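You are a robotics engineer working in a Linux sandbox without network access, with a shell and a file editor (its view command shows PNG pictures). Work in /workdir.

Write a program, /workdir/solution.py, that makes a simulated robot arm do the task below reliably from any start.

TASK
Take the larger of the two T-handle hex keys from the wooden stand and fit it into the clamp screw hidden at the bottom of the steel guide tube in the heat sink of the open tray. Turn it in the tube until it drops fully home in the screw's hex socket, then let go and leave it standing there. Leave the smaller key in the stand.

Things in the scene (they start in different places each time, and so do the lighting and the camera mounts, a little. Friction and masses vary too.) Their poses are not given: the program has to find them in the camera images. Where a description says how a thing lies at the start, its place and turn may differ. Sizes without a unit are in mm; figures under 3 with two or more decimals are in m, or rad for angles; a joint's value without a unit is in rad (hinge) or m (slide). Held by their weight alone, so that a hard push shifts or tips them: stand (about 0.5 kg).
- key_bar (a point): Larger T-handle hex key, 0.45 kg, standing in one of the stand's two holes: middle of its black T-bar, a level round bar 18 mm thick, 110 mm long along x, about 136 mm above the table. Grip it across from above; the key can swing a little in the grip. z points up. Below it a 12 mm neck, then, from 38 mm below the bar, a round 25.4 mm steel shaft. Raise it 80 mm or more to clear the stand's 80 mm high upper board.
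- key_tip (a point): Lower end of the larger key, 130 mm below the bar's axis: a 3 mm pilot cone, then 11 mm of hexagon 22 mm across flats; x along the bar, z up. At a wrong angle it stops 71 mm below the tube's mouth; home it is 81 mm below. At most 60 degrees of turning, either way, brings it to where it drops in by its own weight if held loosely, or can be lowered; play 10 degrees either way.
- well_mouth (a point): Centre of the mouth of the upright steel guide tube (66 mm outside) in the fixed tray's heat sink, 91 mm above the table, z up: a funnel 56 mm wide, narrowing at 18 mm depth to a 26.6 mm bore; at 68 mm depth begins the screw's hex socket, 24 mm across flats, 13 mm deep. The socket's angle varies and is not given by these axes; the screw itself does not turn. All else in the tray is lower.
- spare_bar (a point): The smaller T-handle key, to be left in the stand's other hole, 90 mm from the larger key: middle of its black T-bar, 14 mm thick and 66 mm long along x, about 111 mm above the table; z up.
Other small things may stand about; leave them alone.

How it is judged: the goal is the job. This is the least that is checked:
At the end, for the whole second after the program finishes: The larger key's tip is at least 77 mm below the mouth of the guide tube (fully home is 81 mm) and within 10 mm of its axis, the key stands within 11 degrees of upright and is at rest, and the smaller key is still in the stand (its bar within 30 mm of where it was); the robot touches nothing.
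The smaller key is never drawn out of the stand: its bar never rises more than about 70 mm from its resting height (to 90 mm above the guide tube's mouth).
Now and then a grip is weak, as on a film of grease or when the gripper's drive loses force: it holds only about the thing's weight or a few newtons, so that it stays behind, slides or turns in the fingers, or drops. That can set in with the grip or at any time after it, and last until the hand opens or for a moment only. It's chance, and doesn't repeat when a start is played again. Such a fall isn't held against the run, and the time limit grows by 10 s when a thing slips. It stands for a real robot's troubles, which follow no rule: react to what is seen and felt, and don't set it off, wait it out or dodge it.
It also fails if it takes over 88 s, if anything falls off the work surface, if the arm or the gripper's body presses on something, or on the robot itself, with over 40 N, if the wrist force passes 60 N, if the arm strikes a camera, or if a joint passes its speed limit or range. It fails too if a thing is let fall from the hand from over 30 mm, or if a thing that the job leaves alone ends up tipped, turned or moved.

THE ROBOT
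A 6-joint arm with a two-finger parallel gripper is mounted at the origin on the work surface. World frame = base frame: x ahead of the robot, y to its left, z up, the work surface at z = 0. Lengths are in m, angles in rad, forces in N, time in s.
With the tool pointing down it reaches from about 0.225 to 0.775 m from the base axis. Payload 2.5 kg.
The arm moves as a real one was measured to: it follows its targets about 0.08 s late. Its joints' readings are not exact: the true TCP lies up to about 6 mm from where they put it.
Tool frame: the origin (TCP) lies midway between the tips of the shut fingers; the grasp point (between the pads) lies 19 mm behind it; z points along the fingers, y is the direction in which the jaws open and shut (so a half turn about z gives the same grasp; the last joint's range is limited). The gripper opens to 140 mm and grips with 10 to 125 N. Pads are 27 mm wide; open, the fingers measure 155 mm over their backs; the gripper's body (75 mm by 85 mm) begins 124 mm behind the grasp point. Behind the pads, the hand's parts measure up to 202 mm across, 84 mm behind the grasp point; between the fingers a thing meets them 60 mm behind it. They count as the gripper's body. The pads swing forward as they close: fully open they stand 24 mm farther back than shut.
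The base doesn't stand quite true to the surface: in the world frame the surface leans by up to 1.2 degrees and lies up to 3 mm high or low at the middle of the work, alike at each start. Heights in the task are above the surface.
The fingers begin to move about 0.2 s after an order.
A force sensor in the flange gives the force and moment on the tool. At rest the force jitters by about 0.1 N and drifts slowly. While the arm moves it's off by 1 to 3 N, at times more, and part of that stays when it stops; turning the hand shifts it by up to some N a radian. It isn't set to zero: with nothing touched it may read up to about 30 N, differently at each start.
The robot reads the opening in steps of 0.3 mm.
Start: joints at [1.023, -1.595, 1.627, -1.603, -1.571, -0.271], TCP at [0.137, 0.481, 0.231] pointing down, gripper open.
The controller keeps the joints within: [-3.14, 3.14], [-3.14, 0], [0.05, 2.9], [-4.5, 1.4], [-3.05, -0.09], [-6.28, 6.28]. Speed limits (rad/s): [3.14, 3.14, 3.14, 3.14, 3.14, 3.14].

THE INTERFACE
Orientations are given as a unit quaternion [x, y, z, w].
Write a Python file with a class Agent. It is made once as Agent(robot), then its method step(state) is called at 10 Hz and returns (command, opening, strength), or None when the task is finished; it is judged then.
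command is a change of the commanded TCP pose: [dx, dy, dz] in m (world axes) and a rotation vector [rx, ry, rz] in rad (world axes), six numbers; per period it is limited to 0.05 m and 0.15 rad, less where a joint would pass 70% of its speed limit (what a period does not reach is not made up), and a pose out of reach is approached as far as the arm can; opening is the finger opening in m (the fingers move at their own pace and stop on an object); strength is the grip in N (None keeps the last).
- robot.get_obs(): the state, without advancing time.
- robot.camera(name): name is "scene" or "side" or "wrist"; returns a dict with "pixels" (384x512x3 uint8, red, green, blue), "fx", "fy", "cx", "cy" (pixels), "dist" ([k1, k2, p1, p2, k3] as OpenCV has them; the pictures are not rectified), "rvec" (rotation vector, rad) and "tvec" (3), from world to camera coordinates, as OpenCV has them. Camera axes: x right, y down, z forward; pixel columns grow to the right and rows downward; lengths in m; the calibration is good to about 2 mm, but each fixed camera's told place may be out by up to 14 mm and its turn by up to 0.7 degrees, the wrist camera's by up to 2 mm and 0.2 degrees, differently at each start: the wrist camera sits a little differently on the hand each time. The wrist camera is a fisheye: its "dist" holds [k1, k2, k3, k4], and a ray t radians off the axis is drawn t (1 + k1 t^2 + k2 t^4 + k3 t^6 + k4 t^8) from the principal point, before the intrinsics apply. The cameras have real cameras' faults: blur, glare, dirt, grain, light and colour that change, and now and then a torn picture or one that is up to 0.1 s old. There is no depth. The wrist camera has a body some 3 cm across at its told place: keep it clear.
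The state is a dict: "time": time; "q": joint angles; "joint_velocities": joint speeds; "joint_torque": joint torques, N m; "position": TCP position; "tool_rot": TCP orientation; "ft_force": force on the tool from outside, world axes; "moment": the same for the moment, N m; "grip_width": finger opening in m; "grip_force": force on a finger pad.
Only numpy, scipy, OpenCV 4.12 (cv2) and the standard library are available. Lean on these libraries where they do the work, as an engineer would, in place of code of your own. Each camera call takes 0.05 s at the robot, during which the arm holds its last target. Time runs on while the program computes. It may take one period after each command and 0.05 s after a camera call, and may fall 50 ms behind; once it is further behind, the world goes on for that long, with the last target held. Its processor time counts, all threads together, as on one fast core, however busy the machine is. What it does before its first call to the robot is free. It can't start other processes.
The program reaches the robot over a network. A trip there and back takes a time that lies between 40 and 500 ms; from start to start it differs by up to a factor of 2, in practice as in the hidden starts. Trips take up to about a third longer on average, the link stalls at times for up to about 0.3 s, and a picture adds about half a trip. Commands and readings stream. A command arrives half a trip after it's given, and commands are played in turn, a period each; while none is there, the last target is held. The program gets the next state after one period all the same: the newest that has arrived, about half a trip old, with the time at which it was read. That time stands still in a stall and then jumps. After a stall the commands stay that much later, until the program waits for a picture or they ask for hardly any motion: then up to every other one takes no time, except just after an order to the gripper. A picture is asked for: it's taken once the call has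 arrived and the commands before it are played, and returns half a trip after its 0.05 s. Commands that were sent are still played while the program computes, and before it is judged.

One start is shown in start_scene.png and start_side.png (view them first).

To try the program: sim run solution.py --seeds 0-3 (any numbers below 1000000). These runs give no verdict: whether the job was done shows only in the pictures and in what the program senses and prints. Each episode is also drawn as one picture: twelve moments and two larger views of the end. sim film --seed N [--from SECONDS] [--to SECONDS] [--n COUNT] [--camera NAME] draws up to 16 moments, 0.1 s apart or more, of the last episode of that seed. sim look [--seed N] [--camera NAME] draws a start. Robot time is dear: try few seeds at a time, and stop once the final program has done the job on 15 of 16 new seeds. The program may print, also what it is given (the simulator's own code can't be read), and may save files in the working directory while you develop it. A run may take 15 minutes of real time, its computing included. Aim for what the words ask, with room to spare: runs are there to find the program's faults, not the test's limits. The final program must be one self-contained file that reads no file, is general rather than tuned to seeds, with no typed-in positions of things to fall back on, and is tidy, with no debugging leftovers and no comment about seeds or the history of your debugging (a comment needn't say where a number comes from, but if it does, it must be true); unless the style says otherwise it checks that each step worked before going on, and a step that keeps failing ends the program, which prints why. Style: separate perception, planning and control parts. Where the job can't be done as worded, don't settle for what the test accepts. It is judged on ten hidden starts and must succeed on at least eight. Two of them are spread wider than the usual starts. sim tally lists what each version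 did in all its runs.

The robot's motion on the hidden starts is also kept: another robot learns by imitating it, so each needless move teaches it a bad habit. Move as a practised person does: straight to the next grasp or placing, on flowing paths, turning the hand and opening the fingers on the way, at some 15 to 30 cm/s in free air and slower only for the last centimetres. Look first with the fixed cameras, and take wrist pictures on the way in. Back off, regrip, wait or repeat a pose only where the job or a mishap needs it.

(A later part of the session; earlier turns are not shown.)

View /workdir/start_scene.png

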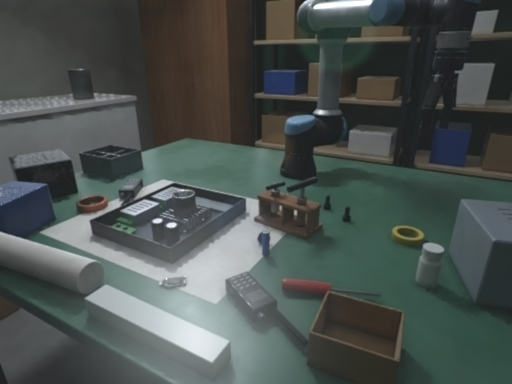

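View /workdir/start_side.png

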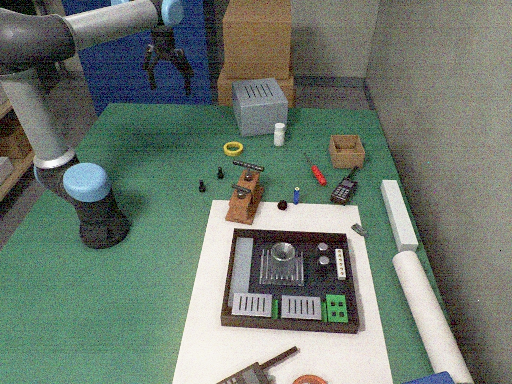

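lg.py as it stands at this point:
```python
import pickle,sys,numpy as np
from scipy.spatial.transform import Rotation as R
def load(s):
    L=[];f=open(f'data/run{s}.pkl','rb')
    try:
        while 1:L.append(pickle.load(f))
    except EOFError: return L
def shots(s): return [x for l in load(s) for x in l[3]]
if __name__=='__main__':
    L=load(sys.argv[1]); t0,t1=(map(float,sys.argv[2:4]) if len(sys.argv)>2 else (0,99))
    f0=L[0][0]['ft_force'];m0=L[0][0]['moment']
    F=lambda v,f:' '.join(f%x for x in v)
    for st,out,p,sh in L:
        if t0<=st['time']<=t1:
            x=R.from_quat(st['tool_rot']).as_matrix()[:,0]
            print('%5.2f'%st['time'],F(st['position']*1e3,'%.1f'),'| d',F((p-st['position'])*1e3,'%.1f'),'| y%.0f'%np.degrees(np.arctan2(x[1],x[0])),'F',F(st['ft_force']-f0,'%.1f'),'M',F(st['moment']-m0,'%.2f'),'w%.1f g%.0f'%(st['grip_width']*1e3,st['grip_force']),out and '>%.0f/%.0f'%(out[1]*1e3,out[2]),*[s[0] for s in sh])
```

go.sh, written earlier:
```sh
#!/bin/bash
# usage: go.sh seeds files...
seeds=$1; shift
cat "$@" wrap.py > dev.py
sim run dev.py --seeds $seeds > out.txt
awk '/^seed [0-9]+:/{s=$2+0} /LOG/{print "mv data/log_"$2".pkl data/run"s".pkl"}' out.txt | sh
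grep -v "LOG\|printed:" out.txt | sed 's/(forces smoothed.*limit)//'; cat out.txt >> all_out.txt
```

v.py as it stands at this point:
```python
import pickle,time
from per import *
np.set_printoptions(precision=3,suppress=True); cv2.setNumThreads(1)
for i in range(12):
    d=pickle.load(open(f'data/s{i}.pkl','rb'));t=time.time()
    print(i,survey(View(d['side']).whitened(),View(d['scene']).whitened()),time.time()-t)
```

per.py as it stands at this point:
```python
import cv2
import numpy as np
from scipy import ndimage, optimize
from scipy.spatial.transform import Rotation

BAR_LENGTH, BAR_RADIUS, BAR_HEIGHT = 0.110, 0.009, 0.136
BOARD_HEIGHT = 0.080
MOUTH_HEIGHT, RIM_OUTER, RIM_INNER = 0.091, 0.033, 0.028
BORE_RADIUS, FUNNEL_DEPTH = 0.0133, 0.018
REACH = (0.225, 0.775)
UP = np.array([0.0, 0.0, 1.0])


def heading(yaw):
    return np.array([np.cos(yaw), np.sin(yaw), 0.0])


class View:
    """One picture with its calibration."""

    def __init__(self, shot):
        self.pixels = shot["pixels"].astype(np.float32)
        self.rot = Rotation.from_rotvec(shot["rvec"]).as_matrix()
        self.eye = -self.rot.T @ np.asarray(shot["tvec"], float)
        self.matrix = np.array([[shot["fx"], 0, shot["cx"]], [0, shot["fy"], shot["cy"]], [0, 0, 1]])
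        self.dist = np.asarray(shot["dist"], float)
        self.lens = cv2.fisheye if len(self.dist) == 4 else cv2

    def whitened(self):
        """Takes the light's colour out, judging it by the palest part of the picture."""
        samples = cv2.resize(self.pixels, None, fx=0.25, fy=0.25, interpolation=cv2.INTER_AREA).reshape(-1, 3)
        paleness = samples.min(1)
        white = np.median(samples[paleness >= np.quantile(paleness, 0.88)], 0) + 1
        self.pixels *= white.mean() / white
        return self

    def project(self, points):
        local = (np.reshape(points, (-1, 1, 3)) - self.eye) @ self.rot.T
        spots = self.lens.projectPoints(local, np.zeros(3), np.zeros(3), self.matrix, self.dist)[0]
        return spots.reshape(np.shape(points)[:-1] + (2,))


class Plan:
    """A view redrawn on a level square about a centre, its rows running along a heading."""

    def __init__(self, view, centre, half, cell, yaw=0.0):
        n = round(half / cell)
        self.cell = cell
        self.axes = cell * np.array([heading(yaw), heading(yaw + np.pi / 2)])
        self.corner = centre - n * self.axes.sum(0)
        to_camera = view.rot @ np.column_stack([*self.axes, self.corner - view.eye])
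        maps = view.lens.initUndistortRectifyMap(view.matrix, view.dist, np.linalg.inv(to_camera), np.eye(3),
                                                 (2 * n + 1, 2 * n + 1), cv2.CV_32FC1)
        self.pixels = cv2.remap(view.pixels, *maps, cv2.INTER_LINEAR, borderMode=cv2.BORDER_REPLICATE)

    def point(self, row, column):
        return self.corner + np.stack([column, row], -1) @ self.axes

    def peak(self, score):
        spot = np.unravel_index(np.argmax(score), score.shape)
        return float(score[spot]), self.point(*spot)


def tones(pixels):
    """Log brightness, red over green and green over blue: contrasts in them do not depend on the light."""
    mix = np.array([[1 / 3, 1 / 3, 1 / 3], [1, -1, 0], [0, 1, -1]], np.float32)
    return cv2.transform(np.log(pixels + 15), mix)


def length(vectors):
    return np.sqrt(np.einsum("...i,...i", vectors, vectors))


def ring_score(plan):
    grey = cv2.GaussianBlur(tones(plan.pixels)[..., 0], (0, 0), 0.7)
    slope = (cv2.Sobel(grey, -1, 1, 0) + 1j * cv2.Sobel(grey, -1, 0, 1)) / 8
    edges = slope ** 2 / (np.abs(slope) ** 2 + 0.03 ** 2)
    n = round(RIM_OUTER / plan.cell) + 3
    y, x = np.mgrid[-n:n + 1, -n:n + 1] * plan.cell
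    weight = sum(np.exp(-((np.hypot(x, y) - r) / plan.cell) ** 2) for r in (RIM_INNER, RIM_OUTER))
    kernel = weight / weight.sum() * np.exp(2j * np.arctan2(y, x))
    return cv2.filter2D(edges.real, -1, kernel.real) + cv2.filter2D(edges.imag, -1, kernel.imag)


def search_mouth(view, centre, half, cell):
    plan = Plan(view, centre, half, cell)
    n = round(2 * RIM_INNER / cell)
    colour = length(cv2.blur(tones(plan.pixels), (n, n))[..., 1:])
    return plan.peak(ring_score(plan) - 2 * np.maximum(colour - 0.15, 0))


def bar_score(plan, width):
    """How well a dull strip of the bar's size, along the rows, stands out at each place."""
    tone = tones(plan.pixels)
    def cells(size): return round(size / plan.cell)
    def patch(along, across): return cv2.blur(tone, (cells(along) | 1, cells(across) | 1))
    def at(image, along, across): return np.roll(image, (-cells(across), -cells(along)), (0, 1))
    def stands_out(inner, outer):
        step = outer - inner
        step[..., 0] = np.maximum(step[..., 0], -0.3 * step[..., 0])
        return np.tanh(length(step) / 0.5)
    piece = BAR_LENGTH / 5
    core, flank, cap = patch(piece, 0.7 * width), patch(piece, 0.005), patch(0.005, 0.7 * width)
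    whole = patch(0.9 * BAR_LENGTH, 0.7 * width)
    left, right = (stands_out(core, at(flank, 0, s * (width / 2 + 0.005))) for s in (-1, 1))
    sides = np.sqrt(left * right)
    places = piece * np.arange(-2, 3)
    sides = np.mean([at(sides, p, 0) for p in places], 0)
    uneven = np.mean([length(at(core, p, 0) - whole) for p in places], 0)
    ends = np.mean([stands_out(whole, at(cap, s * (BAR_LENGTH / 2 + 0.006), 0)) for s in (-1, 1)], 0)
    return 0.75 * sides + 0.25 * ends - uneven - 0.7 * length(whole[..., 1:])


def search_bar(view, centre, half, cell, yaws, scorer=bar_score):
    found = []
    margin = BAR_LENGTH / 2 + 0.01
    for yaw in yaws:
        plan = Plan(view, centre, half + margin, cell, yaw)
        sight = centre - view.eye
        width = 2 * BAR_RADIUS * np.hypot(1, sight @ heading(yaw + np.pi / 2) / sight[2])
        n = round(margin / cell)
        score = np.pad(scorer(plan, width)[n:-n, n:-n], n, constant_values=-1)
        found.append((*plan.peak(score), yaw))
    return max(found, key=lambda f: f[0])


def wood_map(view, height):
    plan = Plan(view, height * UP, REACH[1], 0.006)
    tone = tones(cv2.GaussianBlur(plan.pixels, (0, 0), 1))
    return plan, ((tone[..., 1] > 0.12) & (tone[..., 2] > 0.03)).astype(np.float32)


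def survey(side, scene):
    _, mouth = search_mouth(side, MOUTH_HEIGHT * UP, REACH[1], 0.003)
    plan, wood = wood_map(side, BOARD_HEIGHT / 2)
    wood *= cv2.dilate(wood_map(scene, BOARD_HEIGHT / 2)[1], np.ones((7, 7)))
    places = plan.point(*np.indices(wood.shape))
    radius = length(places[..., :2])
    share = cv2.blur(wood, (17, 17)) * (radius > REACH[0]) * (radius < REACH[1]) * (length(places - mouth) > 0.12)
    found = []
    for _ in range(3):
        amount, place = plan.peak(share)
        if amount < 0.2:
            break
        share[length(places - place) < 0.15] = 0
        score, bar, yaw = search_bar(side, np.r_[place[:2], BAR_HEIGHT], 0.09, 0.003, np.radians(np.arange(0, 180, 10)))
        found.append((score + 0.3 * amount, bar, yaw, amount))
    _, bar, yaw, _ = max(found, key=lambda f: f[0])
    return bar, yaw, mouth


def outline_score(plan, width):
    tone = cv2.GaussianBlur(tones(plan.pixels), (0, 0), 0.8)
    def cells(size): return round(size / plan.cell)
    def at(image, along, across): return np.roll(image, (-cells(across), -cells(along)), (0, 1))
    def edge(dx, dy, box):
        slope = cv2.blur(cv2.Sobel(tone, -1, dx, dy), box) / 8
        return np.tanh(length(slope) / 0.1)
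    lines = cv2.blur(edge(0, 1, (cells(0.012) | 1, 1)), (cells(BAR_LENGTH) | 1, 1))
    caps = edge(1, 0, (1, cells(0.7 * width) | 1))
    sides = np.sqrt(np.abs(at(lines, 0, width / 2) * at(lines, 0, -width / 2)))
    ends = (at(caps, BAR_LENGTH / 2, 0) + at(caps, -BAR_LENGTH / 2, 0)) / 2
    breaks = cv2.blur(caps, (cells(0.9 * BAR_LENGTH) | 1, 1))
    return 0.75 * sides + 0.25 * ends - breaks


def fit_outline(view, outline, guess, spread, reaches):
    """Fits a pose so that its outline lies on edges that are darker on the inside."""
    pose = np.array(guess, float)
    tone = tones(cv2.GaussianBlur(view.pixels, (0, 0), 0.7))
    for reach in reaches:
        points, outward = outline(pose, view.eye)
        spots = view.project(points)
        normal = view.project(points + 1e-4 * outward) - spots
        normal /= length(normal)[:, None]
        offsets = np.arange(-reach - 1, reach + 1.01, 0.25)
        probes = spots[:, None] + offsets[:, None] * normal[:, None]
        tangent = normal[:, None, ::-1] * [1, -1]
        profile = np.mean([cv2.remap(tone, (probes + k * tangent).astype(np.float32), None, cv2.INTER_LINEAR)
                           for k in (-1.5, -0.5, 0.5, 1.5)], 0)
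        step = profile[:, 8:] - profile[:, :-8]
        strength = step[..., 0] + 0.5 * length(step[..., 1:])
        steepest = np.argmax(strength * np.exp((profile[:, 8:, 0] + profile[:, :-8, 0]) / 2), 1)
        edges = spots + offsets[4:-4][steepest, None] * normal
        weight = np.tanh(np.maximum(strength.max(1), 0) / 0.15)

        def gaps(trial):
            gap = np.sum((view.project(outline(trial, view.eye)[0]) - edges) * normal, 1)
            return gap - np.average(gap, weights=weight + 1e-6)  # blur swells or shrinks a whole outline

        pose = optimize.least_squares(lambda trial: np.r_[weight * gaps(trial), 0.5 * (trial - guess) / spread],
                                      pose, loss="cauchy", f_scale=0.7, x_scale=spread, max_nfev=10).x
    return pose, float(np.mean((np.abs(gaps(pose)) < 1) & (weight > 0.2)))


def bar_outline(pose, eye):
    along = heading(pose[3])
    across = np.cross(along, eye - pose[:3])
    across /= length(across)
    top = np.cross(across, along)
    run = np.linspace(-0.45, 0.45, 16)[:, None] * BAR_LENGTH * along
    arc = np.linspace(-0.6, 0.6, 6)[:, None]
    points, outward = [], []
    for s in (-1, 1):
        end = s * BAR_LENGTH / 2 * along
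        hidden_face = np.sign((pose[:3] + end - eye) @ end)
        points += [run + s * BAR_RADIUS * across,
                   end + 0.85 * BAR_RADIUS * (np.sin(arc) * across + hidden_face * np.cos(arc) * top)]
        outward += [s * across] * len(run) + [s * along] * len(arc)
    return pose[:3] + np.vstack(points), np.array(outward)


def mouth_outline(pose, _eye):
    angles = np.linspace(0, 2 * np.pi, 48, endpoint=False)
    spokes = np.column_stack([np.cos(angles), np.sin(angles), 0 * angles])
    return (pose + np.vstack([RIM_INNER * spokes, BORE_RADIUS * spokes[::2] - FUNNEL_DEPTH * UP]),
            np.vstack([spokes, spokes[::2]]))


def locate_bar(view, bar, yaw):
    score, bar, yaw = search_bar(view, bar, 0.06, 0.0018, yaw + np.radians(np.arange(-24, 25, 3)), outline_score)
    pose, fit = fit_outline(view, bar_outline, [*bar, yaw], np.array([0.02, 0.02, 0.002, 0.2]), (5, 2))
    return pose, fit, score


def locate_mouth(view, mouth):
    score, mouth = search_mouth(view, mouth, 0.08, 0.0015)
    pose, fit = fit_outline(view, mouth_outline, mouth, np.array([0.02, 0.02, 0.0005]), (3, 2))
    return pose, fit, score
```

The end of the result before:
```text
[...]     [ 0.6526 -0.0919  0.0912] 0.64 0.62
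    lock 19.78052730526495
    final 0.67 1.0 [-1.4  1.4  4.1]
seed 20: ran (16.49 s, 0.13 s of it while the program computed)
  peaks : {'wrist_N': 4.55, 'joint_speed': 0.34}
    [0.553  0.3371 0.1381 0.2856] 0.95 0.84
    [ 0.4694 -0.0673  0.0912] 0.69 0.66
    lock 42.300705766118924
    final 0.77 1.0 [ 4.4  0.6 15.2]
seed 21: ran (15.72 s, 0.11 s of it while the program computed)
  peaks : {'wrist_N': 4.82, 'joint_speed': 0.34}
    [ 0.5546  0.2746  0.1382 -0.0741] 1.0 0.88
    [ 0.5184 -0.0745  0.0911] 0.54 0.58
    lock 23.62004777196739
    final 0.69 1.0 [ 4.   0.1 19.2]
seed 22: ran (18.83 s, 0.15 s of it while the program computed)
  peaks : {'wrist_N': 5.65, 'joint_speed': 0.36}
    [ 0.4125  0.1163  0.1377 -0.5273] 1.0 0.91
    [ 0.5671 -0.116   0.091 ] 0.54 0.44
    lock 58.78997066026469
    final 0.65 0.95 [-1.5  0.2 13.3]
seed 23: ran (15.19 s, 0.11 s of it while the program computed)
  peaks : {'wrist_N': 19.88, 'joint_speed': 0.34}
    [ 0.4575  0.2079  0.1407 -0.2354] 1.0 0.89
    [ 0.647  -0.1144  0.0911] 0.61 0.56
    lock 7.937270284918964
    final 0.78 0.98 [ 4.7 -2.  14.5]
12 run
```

```bash
cd /workdir; cat > v6.py <<'E'
from lg import *; from per import *
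A=[]
for s in range(int(sys.argv[1]),int(sys.argv[2])+1):
    S=shots(s); n,st,c=[x for x in S if x[0]=='wrist'][-1]; x=R.from_quat(st['tool_rot']).as_matrix()[:,0]; p=np.r_[st['position'][:2],0.143]
    a=Plan(View(c),p,0.075,0.0005,np.arctan2(x[1],x[0])).pixels
    v=View([c for n,st,c in S if n=='scene'][-1]); u,w=v.project(p).astype(int)
    A.append(np.vstack([a,cv2.resize(v.pixels[w-22:w+38,u-30:u+30],a.shape[:2],interpolation=cv2.INTER_CUBIC)]))
cv2.imwrite('a.png',(np.vstack([np.hstack(A[:6]),np.hstack(A[6:])])[...,::-1]*1.5).clip(0,255).astype(np.uint8))
cv2.imwrite('b.png',np.hstack([c['pixels'] for n,st,c in shots(12)])[...,::-1])
E
python3 v6.py 12 23; python3 lg.py 23 8 14
```

View /workdir/a.png

View /workdir/b.png

```text
 8.03 638.4 -71.3 225.4 | d 5.9 -29.1 -5.2 | y-13 F -2.9 -4.3 -4.2 M -0.03 0.07 1.12 w15.3 g59 >0/60
 8.13 638.7 -72.6 225.2 | d 7.5 -37.7 -8.7 | y-13 F -2.9 -3.8 -4.1 M 0.10 0.09 1.13 w15.3 g59 >0/60
 8.22 639.6 -77.1 224.3 | d 7.4 -37.2 -12.8 | y-13 F -2.8 -1.6 -5.0 M 0.26 0.16 1.11 w15.3 g59 >0/60
 8.33 641.9 -88.5 222.1 | d 5.1 -25.9 -16.3 | y-13 F -3.5 -2.7 -4.4 M 0.12 0.10 1.13 w15.3 g59 >0/60
 8.43 644.4 -101.6 219.0 | d 2.6 -12.8 -18.9 | y-13 F -2.2 -5.3 -4.7 M -0.22 0.02 1.11 w15.3 g59 >0/60
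 8.53 646.0 -110.0 215.3 | d 1.1 -4.3 -20.9 | y-14 F -1.9 -5.8 -5.1 M -0.33 -0.00 1.13 w15.3 g59 >0/60
 8.62 646.7 -114.0 210.3 | d 0.3 -0.3 -21.5 | y-14 F -2.6 -5.2 -4.7 M -0.25 0.02 1.13 w15.3 g59 >0/60
 8.73 646.8 -114.4 204.2 | d 0.3 0.0 -21.2 | y-14 F -2.4 -4.8 -5.3 M -0.07 0.07 1.12 w15.3 g59 >0/60
 8.82 646.8 -114.3 199.0 | d 0.3 -0.0 -21.7 | y-13 F -3.4 -4.2 -5.7 M -0.06 0.07 1.12 w15.3 g59 >0/14
 8.93 646.8 -114.3 193.4 | d 0.3 -0.1 -21.8 | y-13 F -2.7 -4.9 -4.5 M -0.05 0.07 1.13 w15.3 g59 >0/14
 9.03 646.8 -114.3 187.2 | d 0.3 -0.1 -21.3 | y-13 F -2.2 -4.6 -5.0 M -0.05 0.07 1.12 w15.3 g59 >0/14
 9.13 646.7 -114.3 181.5 | d 0.3 -0.1 -21.3 | y-13 F -3.2 -5.0 -5.3 M -0.05 0.07 1.14 w15.3 g59 >0/14
 9.23 646.8 -114.4 175.9 | d 0.2 0.1 -21.4 | y-13 F -2.5 -5.8 -4.6 M -0.43 0.01 1.13 w15.3 g59 >0/14
 9.33 646.8 -114.5 170.1 | d 0.2 0.1 -21.4 | y-13 F -2.7 -6.4 -5.1 M -0.51 0.00 1.14 w15.3 g59 >0/14
 9.43 646.8 -114.5 165.0 | d 0.2 0.2 -21.9 | y-13 F -2.8 -7.5 -4.7 M -0.61 0.17 1.11 w15.3 g59 >0/14
 9.53 646.7 -114.5 159.2 | d 0.3 0.2 -21.8 | y-13 F -4.1 -6.3 -4.1 M -0.63 0.16 1.14 w15.3 g59 >0/14
 9.62 646.7 -114.6 154.0 | d 0.3 0.2 -20.6 | y-13 F -3.9 -5.8 -4.9 M -0.67 0.20 1.15 w15.3 g59 >0/14
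 9.73 646.7 -114.6 147.3 | d 0.3 0.2 -15.6 | y-13 F -3.6 -5.4 -4.6 M -0.72 0.21 1.15 w15.3 g59 >0/14
 9.82 646.7 -114.6 142.1 | d 0.3 0.2 -10.4 | y-14 F -3.1 -6.5 -4.8 M -0.76 0.23 1.13 w15.3 g59 >22/14
 9.92 646.6 -114.6 137.0 | d 0.4 0.2 -5.4 | y-14 F -4.5 -7.0 -4.5 M -0.81 0.23 1.14 w15.3 g59 >22/14
10.02 646.6 -114.6 133.2 | d 0.4 0.2 -1.5 | y-13 F -2.6 -6.9 -5.2 M -0.87 0.23 1.12 w15.3 g59 >22/14
10.12 646.6 -114.6 131.2 | d 0.4 0.3 0.4 | y-14 F -2.9 -6.5 -4.9 M -0.87 0.23 1.12 w15.3 g59 >22/14
10.22 646.6 -114.7 131.1 | d 0.4 0.3 0.6 | y-14 F -2.9 -6.6 -4.5 M -0.84 0.29 1.12 w15.3 g59 >22/14
10.32 647.0 -114.5 131.5 | d 0.1 0.1 -0.8 | y-13 F -2.2 -4.7 -0.1 M 0.07 0.05 1.10 w22.0 g0 >22/14
10.43 647.0 -114.4 131.6 | d 0.0 0.0 -2.0 | y-13 F -2.5 -4.8 -0.2 M -0.17 0.02 1.13 w22.0 g0 >22/14
10.53 647.0 -114.4 131.6 | d 0.0 0.1 -3.0 | y-13 F -2.7 -4.9 -0.3 M -0.13 0.11 1.12 w22.0 g0 >22/14
10.62 647.1 -114.4 131.5 | d -0.0 0.1 -3.8 | y-14 F -2.5 -4.8 -0.0 M -0.14 0.12 1.12 w22.0 g0 >22/14
10.72 647.1 -114.5 130.7 | d -0.1 0.1 -4.0 | y-16 F -3.8 -5.0 1.5 M -0.19 0.11 1.17 w22.0 g1 >22/14
10.82 647.2 -114.5 129.8 | d -0.1 0.1 -3.2 | y-19 F -3.4 -4.7 2.4 M -0.21 0.12 1.18 w22.0 g2 >22/14
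10.93 647.4 -114.6 129.3 | d -0.4 0.3 -2.6 | y-21 F -3.7 -5.1 9.1 M -0.26 0.17 1.31 w22.0 g4 >22/14
11.03 647.8 -114.8 128.9 | d -0.8 0.4 -2.3 | y-24 F -4.7 -5.2 17.0 M -0.25 0.36 1.46 w22.0 g8 >22/14
11.12 648.1 -114.9 128.8 | d -1.1 0.5 -2.2 | y-27 F -5.7 -6.2 20.1 M -0.24 0.45 1.58 w22.0 g12 >22/14
11.23 648.1 -114.9 128.9 | d -1.1 0.6 -2.2 | y-28 F -5.1 -5.4 20.5 M -0.24 0.47 1.59 w22.0 g12 >22/14
11.32 648.0 -114.9 128.7 | d -0.9 0.5 -2.0 | y-26 F -5.0 -5.8 11.7 M -0.30 0.15 1.25 w22.0 g5 >22/14
11.43 647.1 -114.5 127.1 | d -0.1 0.1 -0.4 | y-22 F -3.3 -2.8 -0.2 M -0.03 0.09 1.15 w22.0 g0 >22/14
11.53 647.0 -114.4 126.7 | d 0.0 -0.0 -0.0 | y-15 F -2.0 -5.3 0.7 M -0.04 0.08 1.12 w22.0 g0 >22/14
11.63 647.0 -114.4 126.6 | d -0.0 0.0 0.0 | y-9 F -2.6 -4.8 0.2 M -0.05 0.07 1.13 w22.0 g0 >22/14
11.72 647.0 -114.4 126.7 | d 0.0 0.1 0.0 | y-3 F -2.4 -3.8 0.1 M -0.07 0.09 1.09 w22.0 g0 >60/14
11.82 647.0 -114.4 126.7 | d -0.0 0.1 -0.0 | y2 F -1.5 -4.2 0.3 M -0.13 0.07 1.06 w22.0 g0 >60/14
11.93 647.0 -114.4 126.6 | d 0.0 0.1 0.0 | y6 F -2.2 -4.0 0.4 M -0.15 0.12 1.04 w22.0 g0 >60/14
12.03 647.0 -114.4 126.7 | d 0.0 0.1 4.0 | y8 F -1.5 -3.9 0.3 M -0.15 0.08 0.99 w22.0 g0 >60/14
12.12 647.0 -114.4 126.7 | d 0.0 0.1 13.3 | y9 F -1.4 -4.0 0.3 M -0.17 0.12 0.98 w22.0 g0 >60/14
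12.22 647.0 -114.4 126.6 | d 0.0 0.0 26.7 | y9 F -1.4 -3.8 0.4 M -0.05 0.06 0.99 w40.3 g0 >60/14
12.32 646.9 -114.4 127.3 | d 0.1 -0.0 39.3 | y9 F -1.0 -4.3 -0.4 M -0.06 0.05 0.98 w59.8 g0 >60/14
12.43 646.8 -114.3 132.4 | d 0.2 -0.1 47.6 | y9 F -1.4 -4.8 -0.5 M -0.07 0.06 0.99 w60.0 g0 >60/14
12.53 646.9 -114.3 142.3 | d 0.1 -0.0 51.0 | y9 F -1.3 -4.3 -0.5 M -0.09 0.04 1.01 w60.0 g0 >60/14
12.63 647.1 -114.4 155.4 | d -0.0 0.0 47.2 | y9 F -1.9 -4.9 0.1 M -0.07 0.05 1.00 w60.0 g0 >60/14
12.72 647.1 -114.4 167.7 | d -0.1 0.0 39.0 | y9 F -0.5 -4.6 -0.2 M -0.07 0.05 0.97 w60.0 g0 >60/14
12.78 647.1 -114.4 175.5 | d -0.1 0.0 31.2 | y9 F -2.2 -5.3 0.6 M -0.07 0.05 1.01 w60.0 g0 >60/14
12.78 647.1 -114.4 175.5 | d -0.1 0.0 31.2 | y9 F -2.2 -5.3 0.6 M -0.07 0.05 1.01 w60.0 g0 >60/14
13.03 647.3 -114.5 202.2 | d -0.3 0.1 4.5 | y9 F -1.9 -3.5 0.9 M -0.08 0.05 0.99 w60.0 g0 None wrist scene
```

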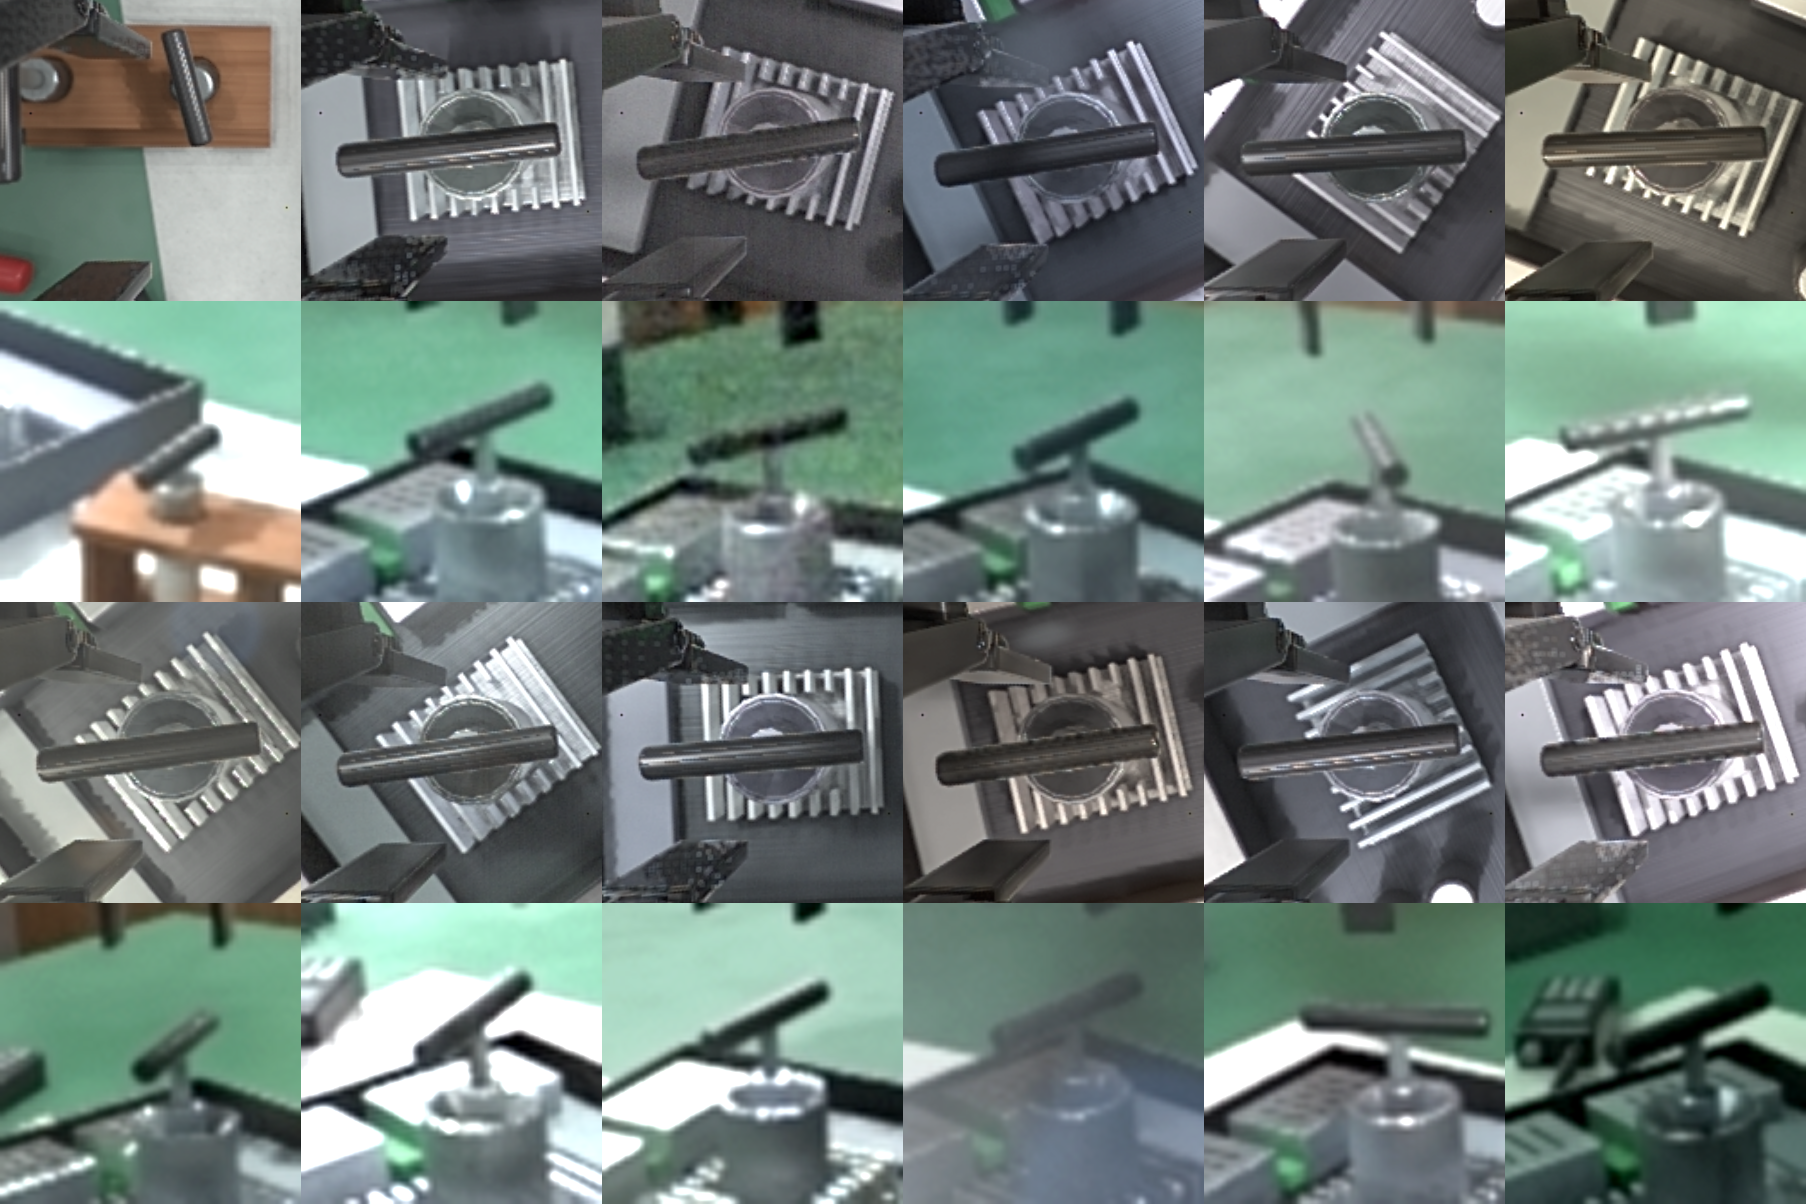

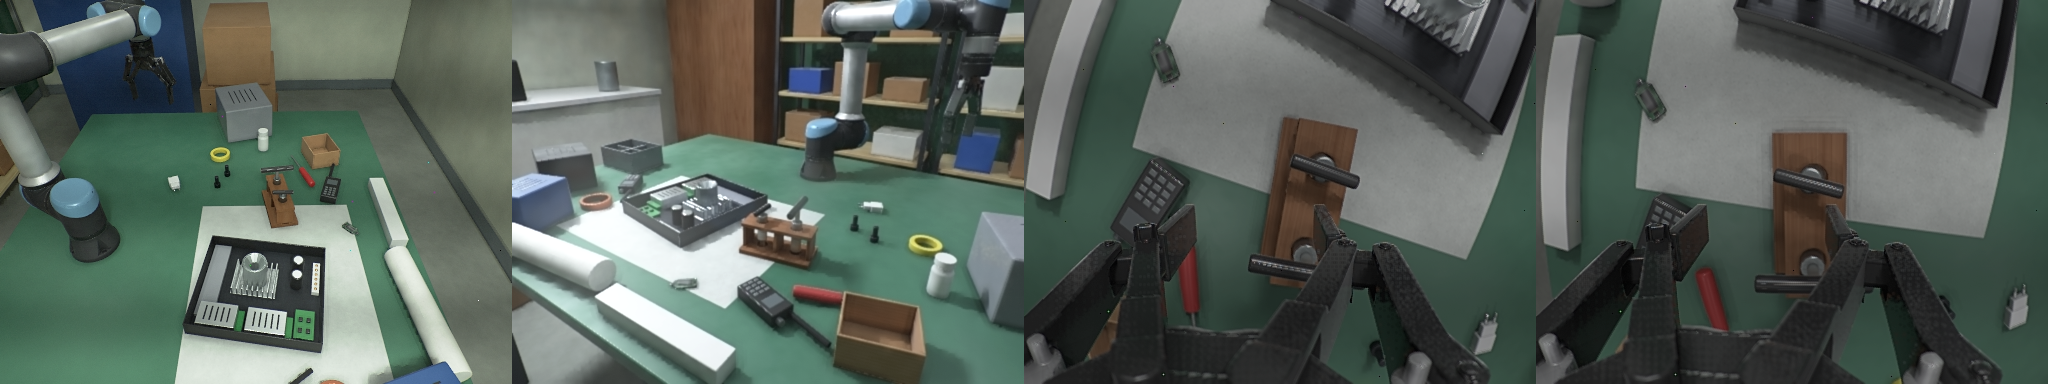

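```bash
cd /workdir; cat > p2.py <<'E'
import numpy as np
class A: position=np.zeros(3)
class Agent:
    def __init__(s,r): s.r=r; s.arm=A()
    def step(s,st): s.r.camera('side'); s.r.camera('scene')
E
./go.sh 100-139 p2.py | tail -1
python3 - <<'E'
from lg import *
S={}
for i in range(12):
    d=pickle.load(open(f'data/s{i}.pkl','rb')); S[i]=(d['side'],d['scene'])
for i in [*range(12,24),*range(100,140)]:
    x=shots(i); S[i]=(x[0][2],x[1][2])
pickle.dump(S,open('data/starts.pkl','wb'))
s=open('per.py').read()
a=s.index('def wood_map'); b=s.index('def outline_score')
s=s[:a]+'''def wood(plan):
    tone = tones(cv2.GaussianBlur(plan.pixels, (0, 0), 1))
    return ((tone[..., 1] > 0.12) & (tone[..., 2] > 0.03)).astype(np.float32)


def apparent_width(view, centre, yaw):
    sight = centre - view.eye
    return 2 * BAR_RADIUS * np.hypot(1, sight @ heading(yaw + np.pi / 2) / sight[2])


def stand_places(side, scene, mouth):
    plan, other = (Plan(view, BOARD_HEIGHT / 2 * UP, REACH[1], 0.006) for view in (side, scene))
    both = wood(plan) * cv2.dilate(wood(other), np.ones((7, 7)))
    places = plan.point(*np.indices(both.shape))
    radius = length(places[..., :2])
    share = cv2.blur(both, (17, 17)) * (radius > REACH[0]) * (radius < REACH[1]) * (length(places - mouth) > 0.12)*(places[...,0]>0)
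    least = max(0.2, 0.6 * share.max())
    while (peak := plan.peak(share))[0] >= least:
        share[length(places - peak[1]) < 0.15] = 0
        yield peak


def stand_score(view, centre, half, cell):
    """How well a stand with a hole at each place covers the wood in the picture, and nothing else."""
    size = 2 * round(half / cell) + 1
    pad = round(0.16 / cell)
    top, foot = (wood(Plan(view, np.r_[centre[:2], z], (size // 2 + pad) * cell, cell)) for z in (BOARD_HEIGHT, 0.005))
    best = 0
    for angle in np.arange(0, 360, 15):
        board = np.zeros((2 * pad + 1,) * 2, np.float32)
        middle = pad + 0.045 / cell * heading(np.radians(angle))[:2]
        cv2.fillConvexPoly(board, cv2.boxPoints((middle, (0.17 / cell, 0.06 / cell), float(angle))).round().astype(int), 1)
        best = np.maximum(best, cv2.filter2D((top + foot) / 2, -1, board / board.sum()))
    return best[pad:-pad, pad:-pad]


def survey(side, scene, dbg=None):
    ms, mouth = search_mouth(side, MOUTH_HEIGHT * UP, REACH[1], 0.003)
    found = []
    for amount, place in stand_places(side, scene, mouth):
        centre = np.r_[place[:2], BAR_HEIGHT]
        support = [stand_score(view, centre, 0.18, 0.006) for view in (side, scene)]
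        for yaw in np.radians(np.arange(0, 180, 10)):
            scores = []
            for view, sup in zip((side, scene), support):
                plan = Plan(view, centre, 0.18, 0.003, yaw)
                turn = cv2.getRotationMatrix2D((30, 30), np.degrees(yaw), 2) + [[0, 0, 30], [0, 0, 30]]
                scores.append(bar_score(plan, apparent_width(view, centre, yaw)) + cv2.warpAffine(sup, turn, (121, 121)))
            found.append((*plan.peak(scores[0] + 0.7*cv2.dilate(scores[1], np.ones((25, 25)))), yaw))
    if dbg is not None: dbg+=found+[ms]
    _, bar, yaw = max(found, key=lambda f: f[0])
    return bar, yaw, mouth


'''+s[b:]
open('per.py','w').write(s)
E
cat > v.py <<'E'
import pickle,time
from per import *
np.set_printoptions(precision=3,suppress=True); cv2.setNumThreads(1)
A=[]
for i,(a,b) in pickle.load(open('data/starts.pkl','rb')).items():
    t=time.time();D=[];v=View(a).whitened()
    bar,yaw,m=survey(v,View(b).whitened(),D); ms=D.pop();t=time.time()-t
    best=max(f[0] for f in D); sec=max(f[0] for f in D if length(f[1]-bar)>0.04 or abs(np.sin(f[2]-yaw))>0.45)
    print(i,bar,round(np.degrees(yaw)),m,'%.2f margin %.2f mouth %.2f t %.2f'%(best,best-sec,ms,t))
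    im=v.pixels.clip(0,255).astype(np.uint8)
    cv2.circle(im,v.project(m).round().astype(int),2,(255,0,0),-1)
    for s in(-1,1): cv2.circle(im,v.project(bar+s*0.055*heading(yaw)).round().astype(int),2,(255,0,255),-1)
    A.append(im[115:305,190:340])
cv2.imwrite('a.png',np.vstack([np.hstack((A+A)[i:i+13]) for i in range(0,64,13)])[...,::-1])
E
python3 v.py
```

View /workdir/a.png

```text
40 run
0 [0.477 0.408 0.136] 0 [ 0.54  -0.123  0.091] 2.35 margin 0.44 mouth 0.75 t 0.17
1 [0.518 0.251 0.136] 160 [ 0.564 -0.099  0.091] 2.40 margin 0.58 mouth 0.70 t 0.16
2 [0.465 0.312 0.136] 0 [ 0.648 -0.141  0.091] 2.42 margin 0.60 mouth 0.72 t 0.16
3 [0.552 0.113 0.136] 20 [ 0.585 -0.216  0.091] 2.55 margin 0.79 mouth 0.80 t 0.17
4 [0.51  0.129 0.136] 0 [ 0.567 -0.198  0.091] 2.59 margin 0.62 mouth 0.73 t 0.16
5 [0.541 0.267 0.136] 160 [ 0.522 -0.198  0.091] 2.63 margin 0.71 mouth 0.79 t 0.17
6 [0.514 0.385 0.136] 20 [ 0.654 -0.027  0.091] 2.57 margin 0.52 mouth 0.75 t 0.16
7 [0.41  0.182 0.136] 150 [ 0.6   -0.009  0.091] 2.43 margin 0.54 mouth 0.75 t 0.18
8 [0.462 0.234 0.136] 10 [0.435 0.024 0.091] 2.19 margin 0.48 mouth 0.74 t 0.17
9 [0.399 0.171 0.136] 150 [ 0.549 -0.108  0.091] 2.01 margin 0.45 mouth 0.78 t 0.28
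10 [0.464 0.299 0.136] 30 [ 0.591 -0.138  0.091] 2.43 margin 0.63 mouth 0.71 t 0.16
11 [0.513 0.133 0.136] 10 [ 0.432 -0.18   0.091] 2.43 margin 0.54 mouth 0.75 t 0.17
12 [0.567 0.207 0.136] 10 [ 0.495 -0.141  0.091] 2.26 margin 0.41 mouth 0.72 t 0.17
13 [0.492 0.384 0.136] 10 [ 0.498 -0.048  0.091] 2.53 margin 0.78 mouth 0.81 t 0.17
14 [0.427 0.252 0.136] 160 [ 0.504 -0.222  0.091] 2.49 margin 0.70 mouth 0.78 t 0.17
15 [0.403 0.177 0.136] 10 [ 0.471 -0.117  0.091] 1.89 margin 0.21 mouth 0.72 t 0.17
16 [0.549 0.384 0.136] 40 [ 0.465 -0.084  0.091] 2.39 margin 0.59 mouth 0.73 t 0.17
17 [0.544 0.198 0.136] 170 [ 0.531 -0.12   0.091] 2.24 margin 0.61 mouth 0.77 t 0.17
18 [0.469 0.232 0.136] 20 [ 0.468 -0.153  0.091] 2.37 margin 0.54 mouth 0.71 t 0.17
19 [0.529 0.22  0.136] 10 [ 0.654 -0.087  0.091] 2.33 margin 0.56 mouth 0.71 t 0.17
20 [0.552 0.312 0.136] 20 [ 0.468 -0.075  0.091] 2.44 margin 0.60 mouth 0.71 t 0.17
21 [0.54  0.254 0.136] 170 [ 0.504 -0.081  0.091] 2.49 margin 0.60 mouth 0.75 t 0.17
22 [0.398 0.131 0.136] 150 [ 0.555 -0.105  0.091] 2.57 margin 0.60 mouth 0.81 t 0.16
23 [0.434 0.197 0.136] 160 [ 0.627 -0.12   0.091] 2.55 margin 0.82 mouth 0.73 t 0.16
100 [0.566 0.061 0.136] 160 [ 0.6   -0.18   0.091] 2.56 margin 0.62 mouth 0.75 t 0.17
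101 [0.537 0.173 0.136] 30 [ 0.642 -0.168  0.091] 2.29 margin 0.53 mouth 0.73 t 0.17
102 [0.437 0.109 0.136] 20 [ 0.483 -0.21   0.091] 2.13 margin 0.43 mouth 0.73 t 0.17
103 [0.42  0.231 0.136] 0 [ 0.645 -0.204  0.091] 2.52 margin 0.60 mouth 0.64 t 0.17
104 [0.466 0.321 0.136] 20 [ 0.489 -0.195  0.091] 2.58 margin 0.72 mouth 0.72 t 0.17
105 [0.534 0.291 0.136] 0 [ 0.609 -0.147  0.091] 2.56 margin 0.68 mouth 0.74 t 0.17
106 [0.588 0.176 0.136] 140 [ 0.642 -0.111  0.091] 2.57 margin 0.52 mouth 0.76 t 0.17
107 [0.402 0.201 0.136] 0 [ 0.528 -0.186  0.091] 2.41 margin 0.47 mouth 0.71 t 0.17
108 [0.413 0.279 0.136] 10 [ 0.543 -0.063  0.091] 2.43 margin 0.75 mouth 0.73 t 0.28
109 [0.485 0.238 0.136] 20 [ 0.519 -0.186  0.091] 2.37 margin 0.71 mouth 0.77 t 0.17
110 [0.415 0.173 0.136] 170 [ 0.615 -0.033  0.091] 2.25 margin 0.45 mouth 0.72 t 0.17
111 [0.588 0.314 0.136] 160 [ 0.615 -0.072  0.091] 2.41 margin 0.51 mouth 0.70 t 0.17
112 [0.409 0.192 0.136] 20 [ 0.612 -0.147  0.091] 2.31 margin 0.55 mouth 0.76 t 0.17
113 [0.565 0.408 0.136] 10 [ 0.438 -0.201  0.091] 2.43 margin 0.59 mouth 0.73 t 0.17
114 [0.393 0.348 0.136] 30 [ 0.462 -0.264  0.091] 2.24 margin 0.48 mouth 0.80 t 0.17
115 [0.434 0.231 0.136] 160 [ 0.591 -0.213  0.091] 2.49 margin 0.60 mouth 0.71 t 0.17
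116 [0.53  0.245 0.136] 160 [ 0.474 -0.147  0.091] 2.55 margin 0.71 mouth 0.80 t 0.17
117 [0.578 0.374 0.136] 20 [ 0.552 -0.09   0.091] 2.36 margin 0.48 mouth 0.74 t 0.17
118 [0.606 0.226 0.136] 30 [ 0.546 -0.006  0.091] 2.29 margin 0.28 mouth 0.79 t 0.17
119 [0.531 0.276 0.136] 0 [ 0.63  -0.147  0.091] 2.48 margin 0.68 mouth 0.73 t 0.17
120 [0.547 0.139 0.136] 30 [ 0.507 -0.12   0.091] 2.33 margin 0.59 mouth 0.77 t 0.17
121 [0.391 0.262 0.136] 30 [ 0.564 -0.057  0.091] 2.38 margin 0.54 mouth 0.71 t 0.17
122 [0.486 0.258 0.136] 10 [ 0.585 -0.243  0.091] 2.11 margin 0.54 mouth 0.75 t 0.16
123 [0.579 0.18  0.136] 0 [ 0.48  -0.138  0.091] 2.20 margin 0.61 mouth 0.62 t 0.17
124 [0.554 0.369 0.136] 10 [ 0.492 -0.036  0.091] 2.22 margin 0.60 mouth 0.72 t 0.17
125 [0.48  0.223 0.136] 170 [ 0.552 -0.21   0.091] 2.42 margin 0.69 mouth 0.79 t 0.17
126 [0.577 0.294 0.136] 150 [ 0.528 -0.153  0.091] 2.64 margin 0.72 mouth 0.80 t 0.17
127 [0.542 0.115 0.136] 160 [ 0.609 -0.135  0.091] 2.42 margin 0.63 mouth 0.78 t 0.17
128 [0.414 0.242 0.136] 170 [ 0.495 -0.216  0.091] 1.86 margin 0.31 mouth 0.70 t 0.17
129 [0.64  0.164 0.136] 170 [ 0.639 -0.207  0.091] 2.56 margin 0.51 mouth 0.66 t 0.29
130 [0.483 0.275 0.136] 30 [ 0.573 -0.177  0.091] 2.44 margin 0.68 mouth 0.79 t 0.18
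131 [0.527 0.203 0.136] 160 [ 0.636 -0.012  0.091] 2.18 margin 0.29 mouth 0.70 t 0.17
132 [0.432 0.189 0.136] 0 [ 0.531 -0.015  0.091] 2.37 margin 0.52 mouth 0.77 t 0.17
133 [0.547 0.242 0.136] 170 [ 0.657 -0.186  0.091] 2.33 margin 0.55 mouth 0.75 t 0.17
134 [0.538 0.118 0.136] 150 [-0.234  0.246  0.091] 2.37 margin 0.59 mouth 0.68 t 0.17
135 [0.52  0.124 0.136] 150 [ 0.486 -0.102  0.091] 2.46 margin 0.54 mouth 0.77 t 0.17
136 [0.45  0.262 0.136] 10 [ 0.477 -0.204  0.091] 2.28 margin 0.54 mouth 0.78 t 0.17
137 [0.498 0.28  0.136] 40 [ 0.582 -0.258  0.091] 2.00 margin 0.27 mouth 0.70 t 0.18
138 [0.39  0.258 0.136] 160 [ 0.621 -0.123  0.091] 2.41 margin 0.53 mouth 0.78 t 0.17
139 [0.608 0.087 0.136] 170 [ 0.477 -0.174  0.091] 2.53 margin 0.57 mouth 0.63 t 0.17
```

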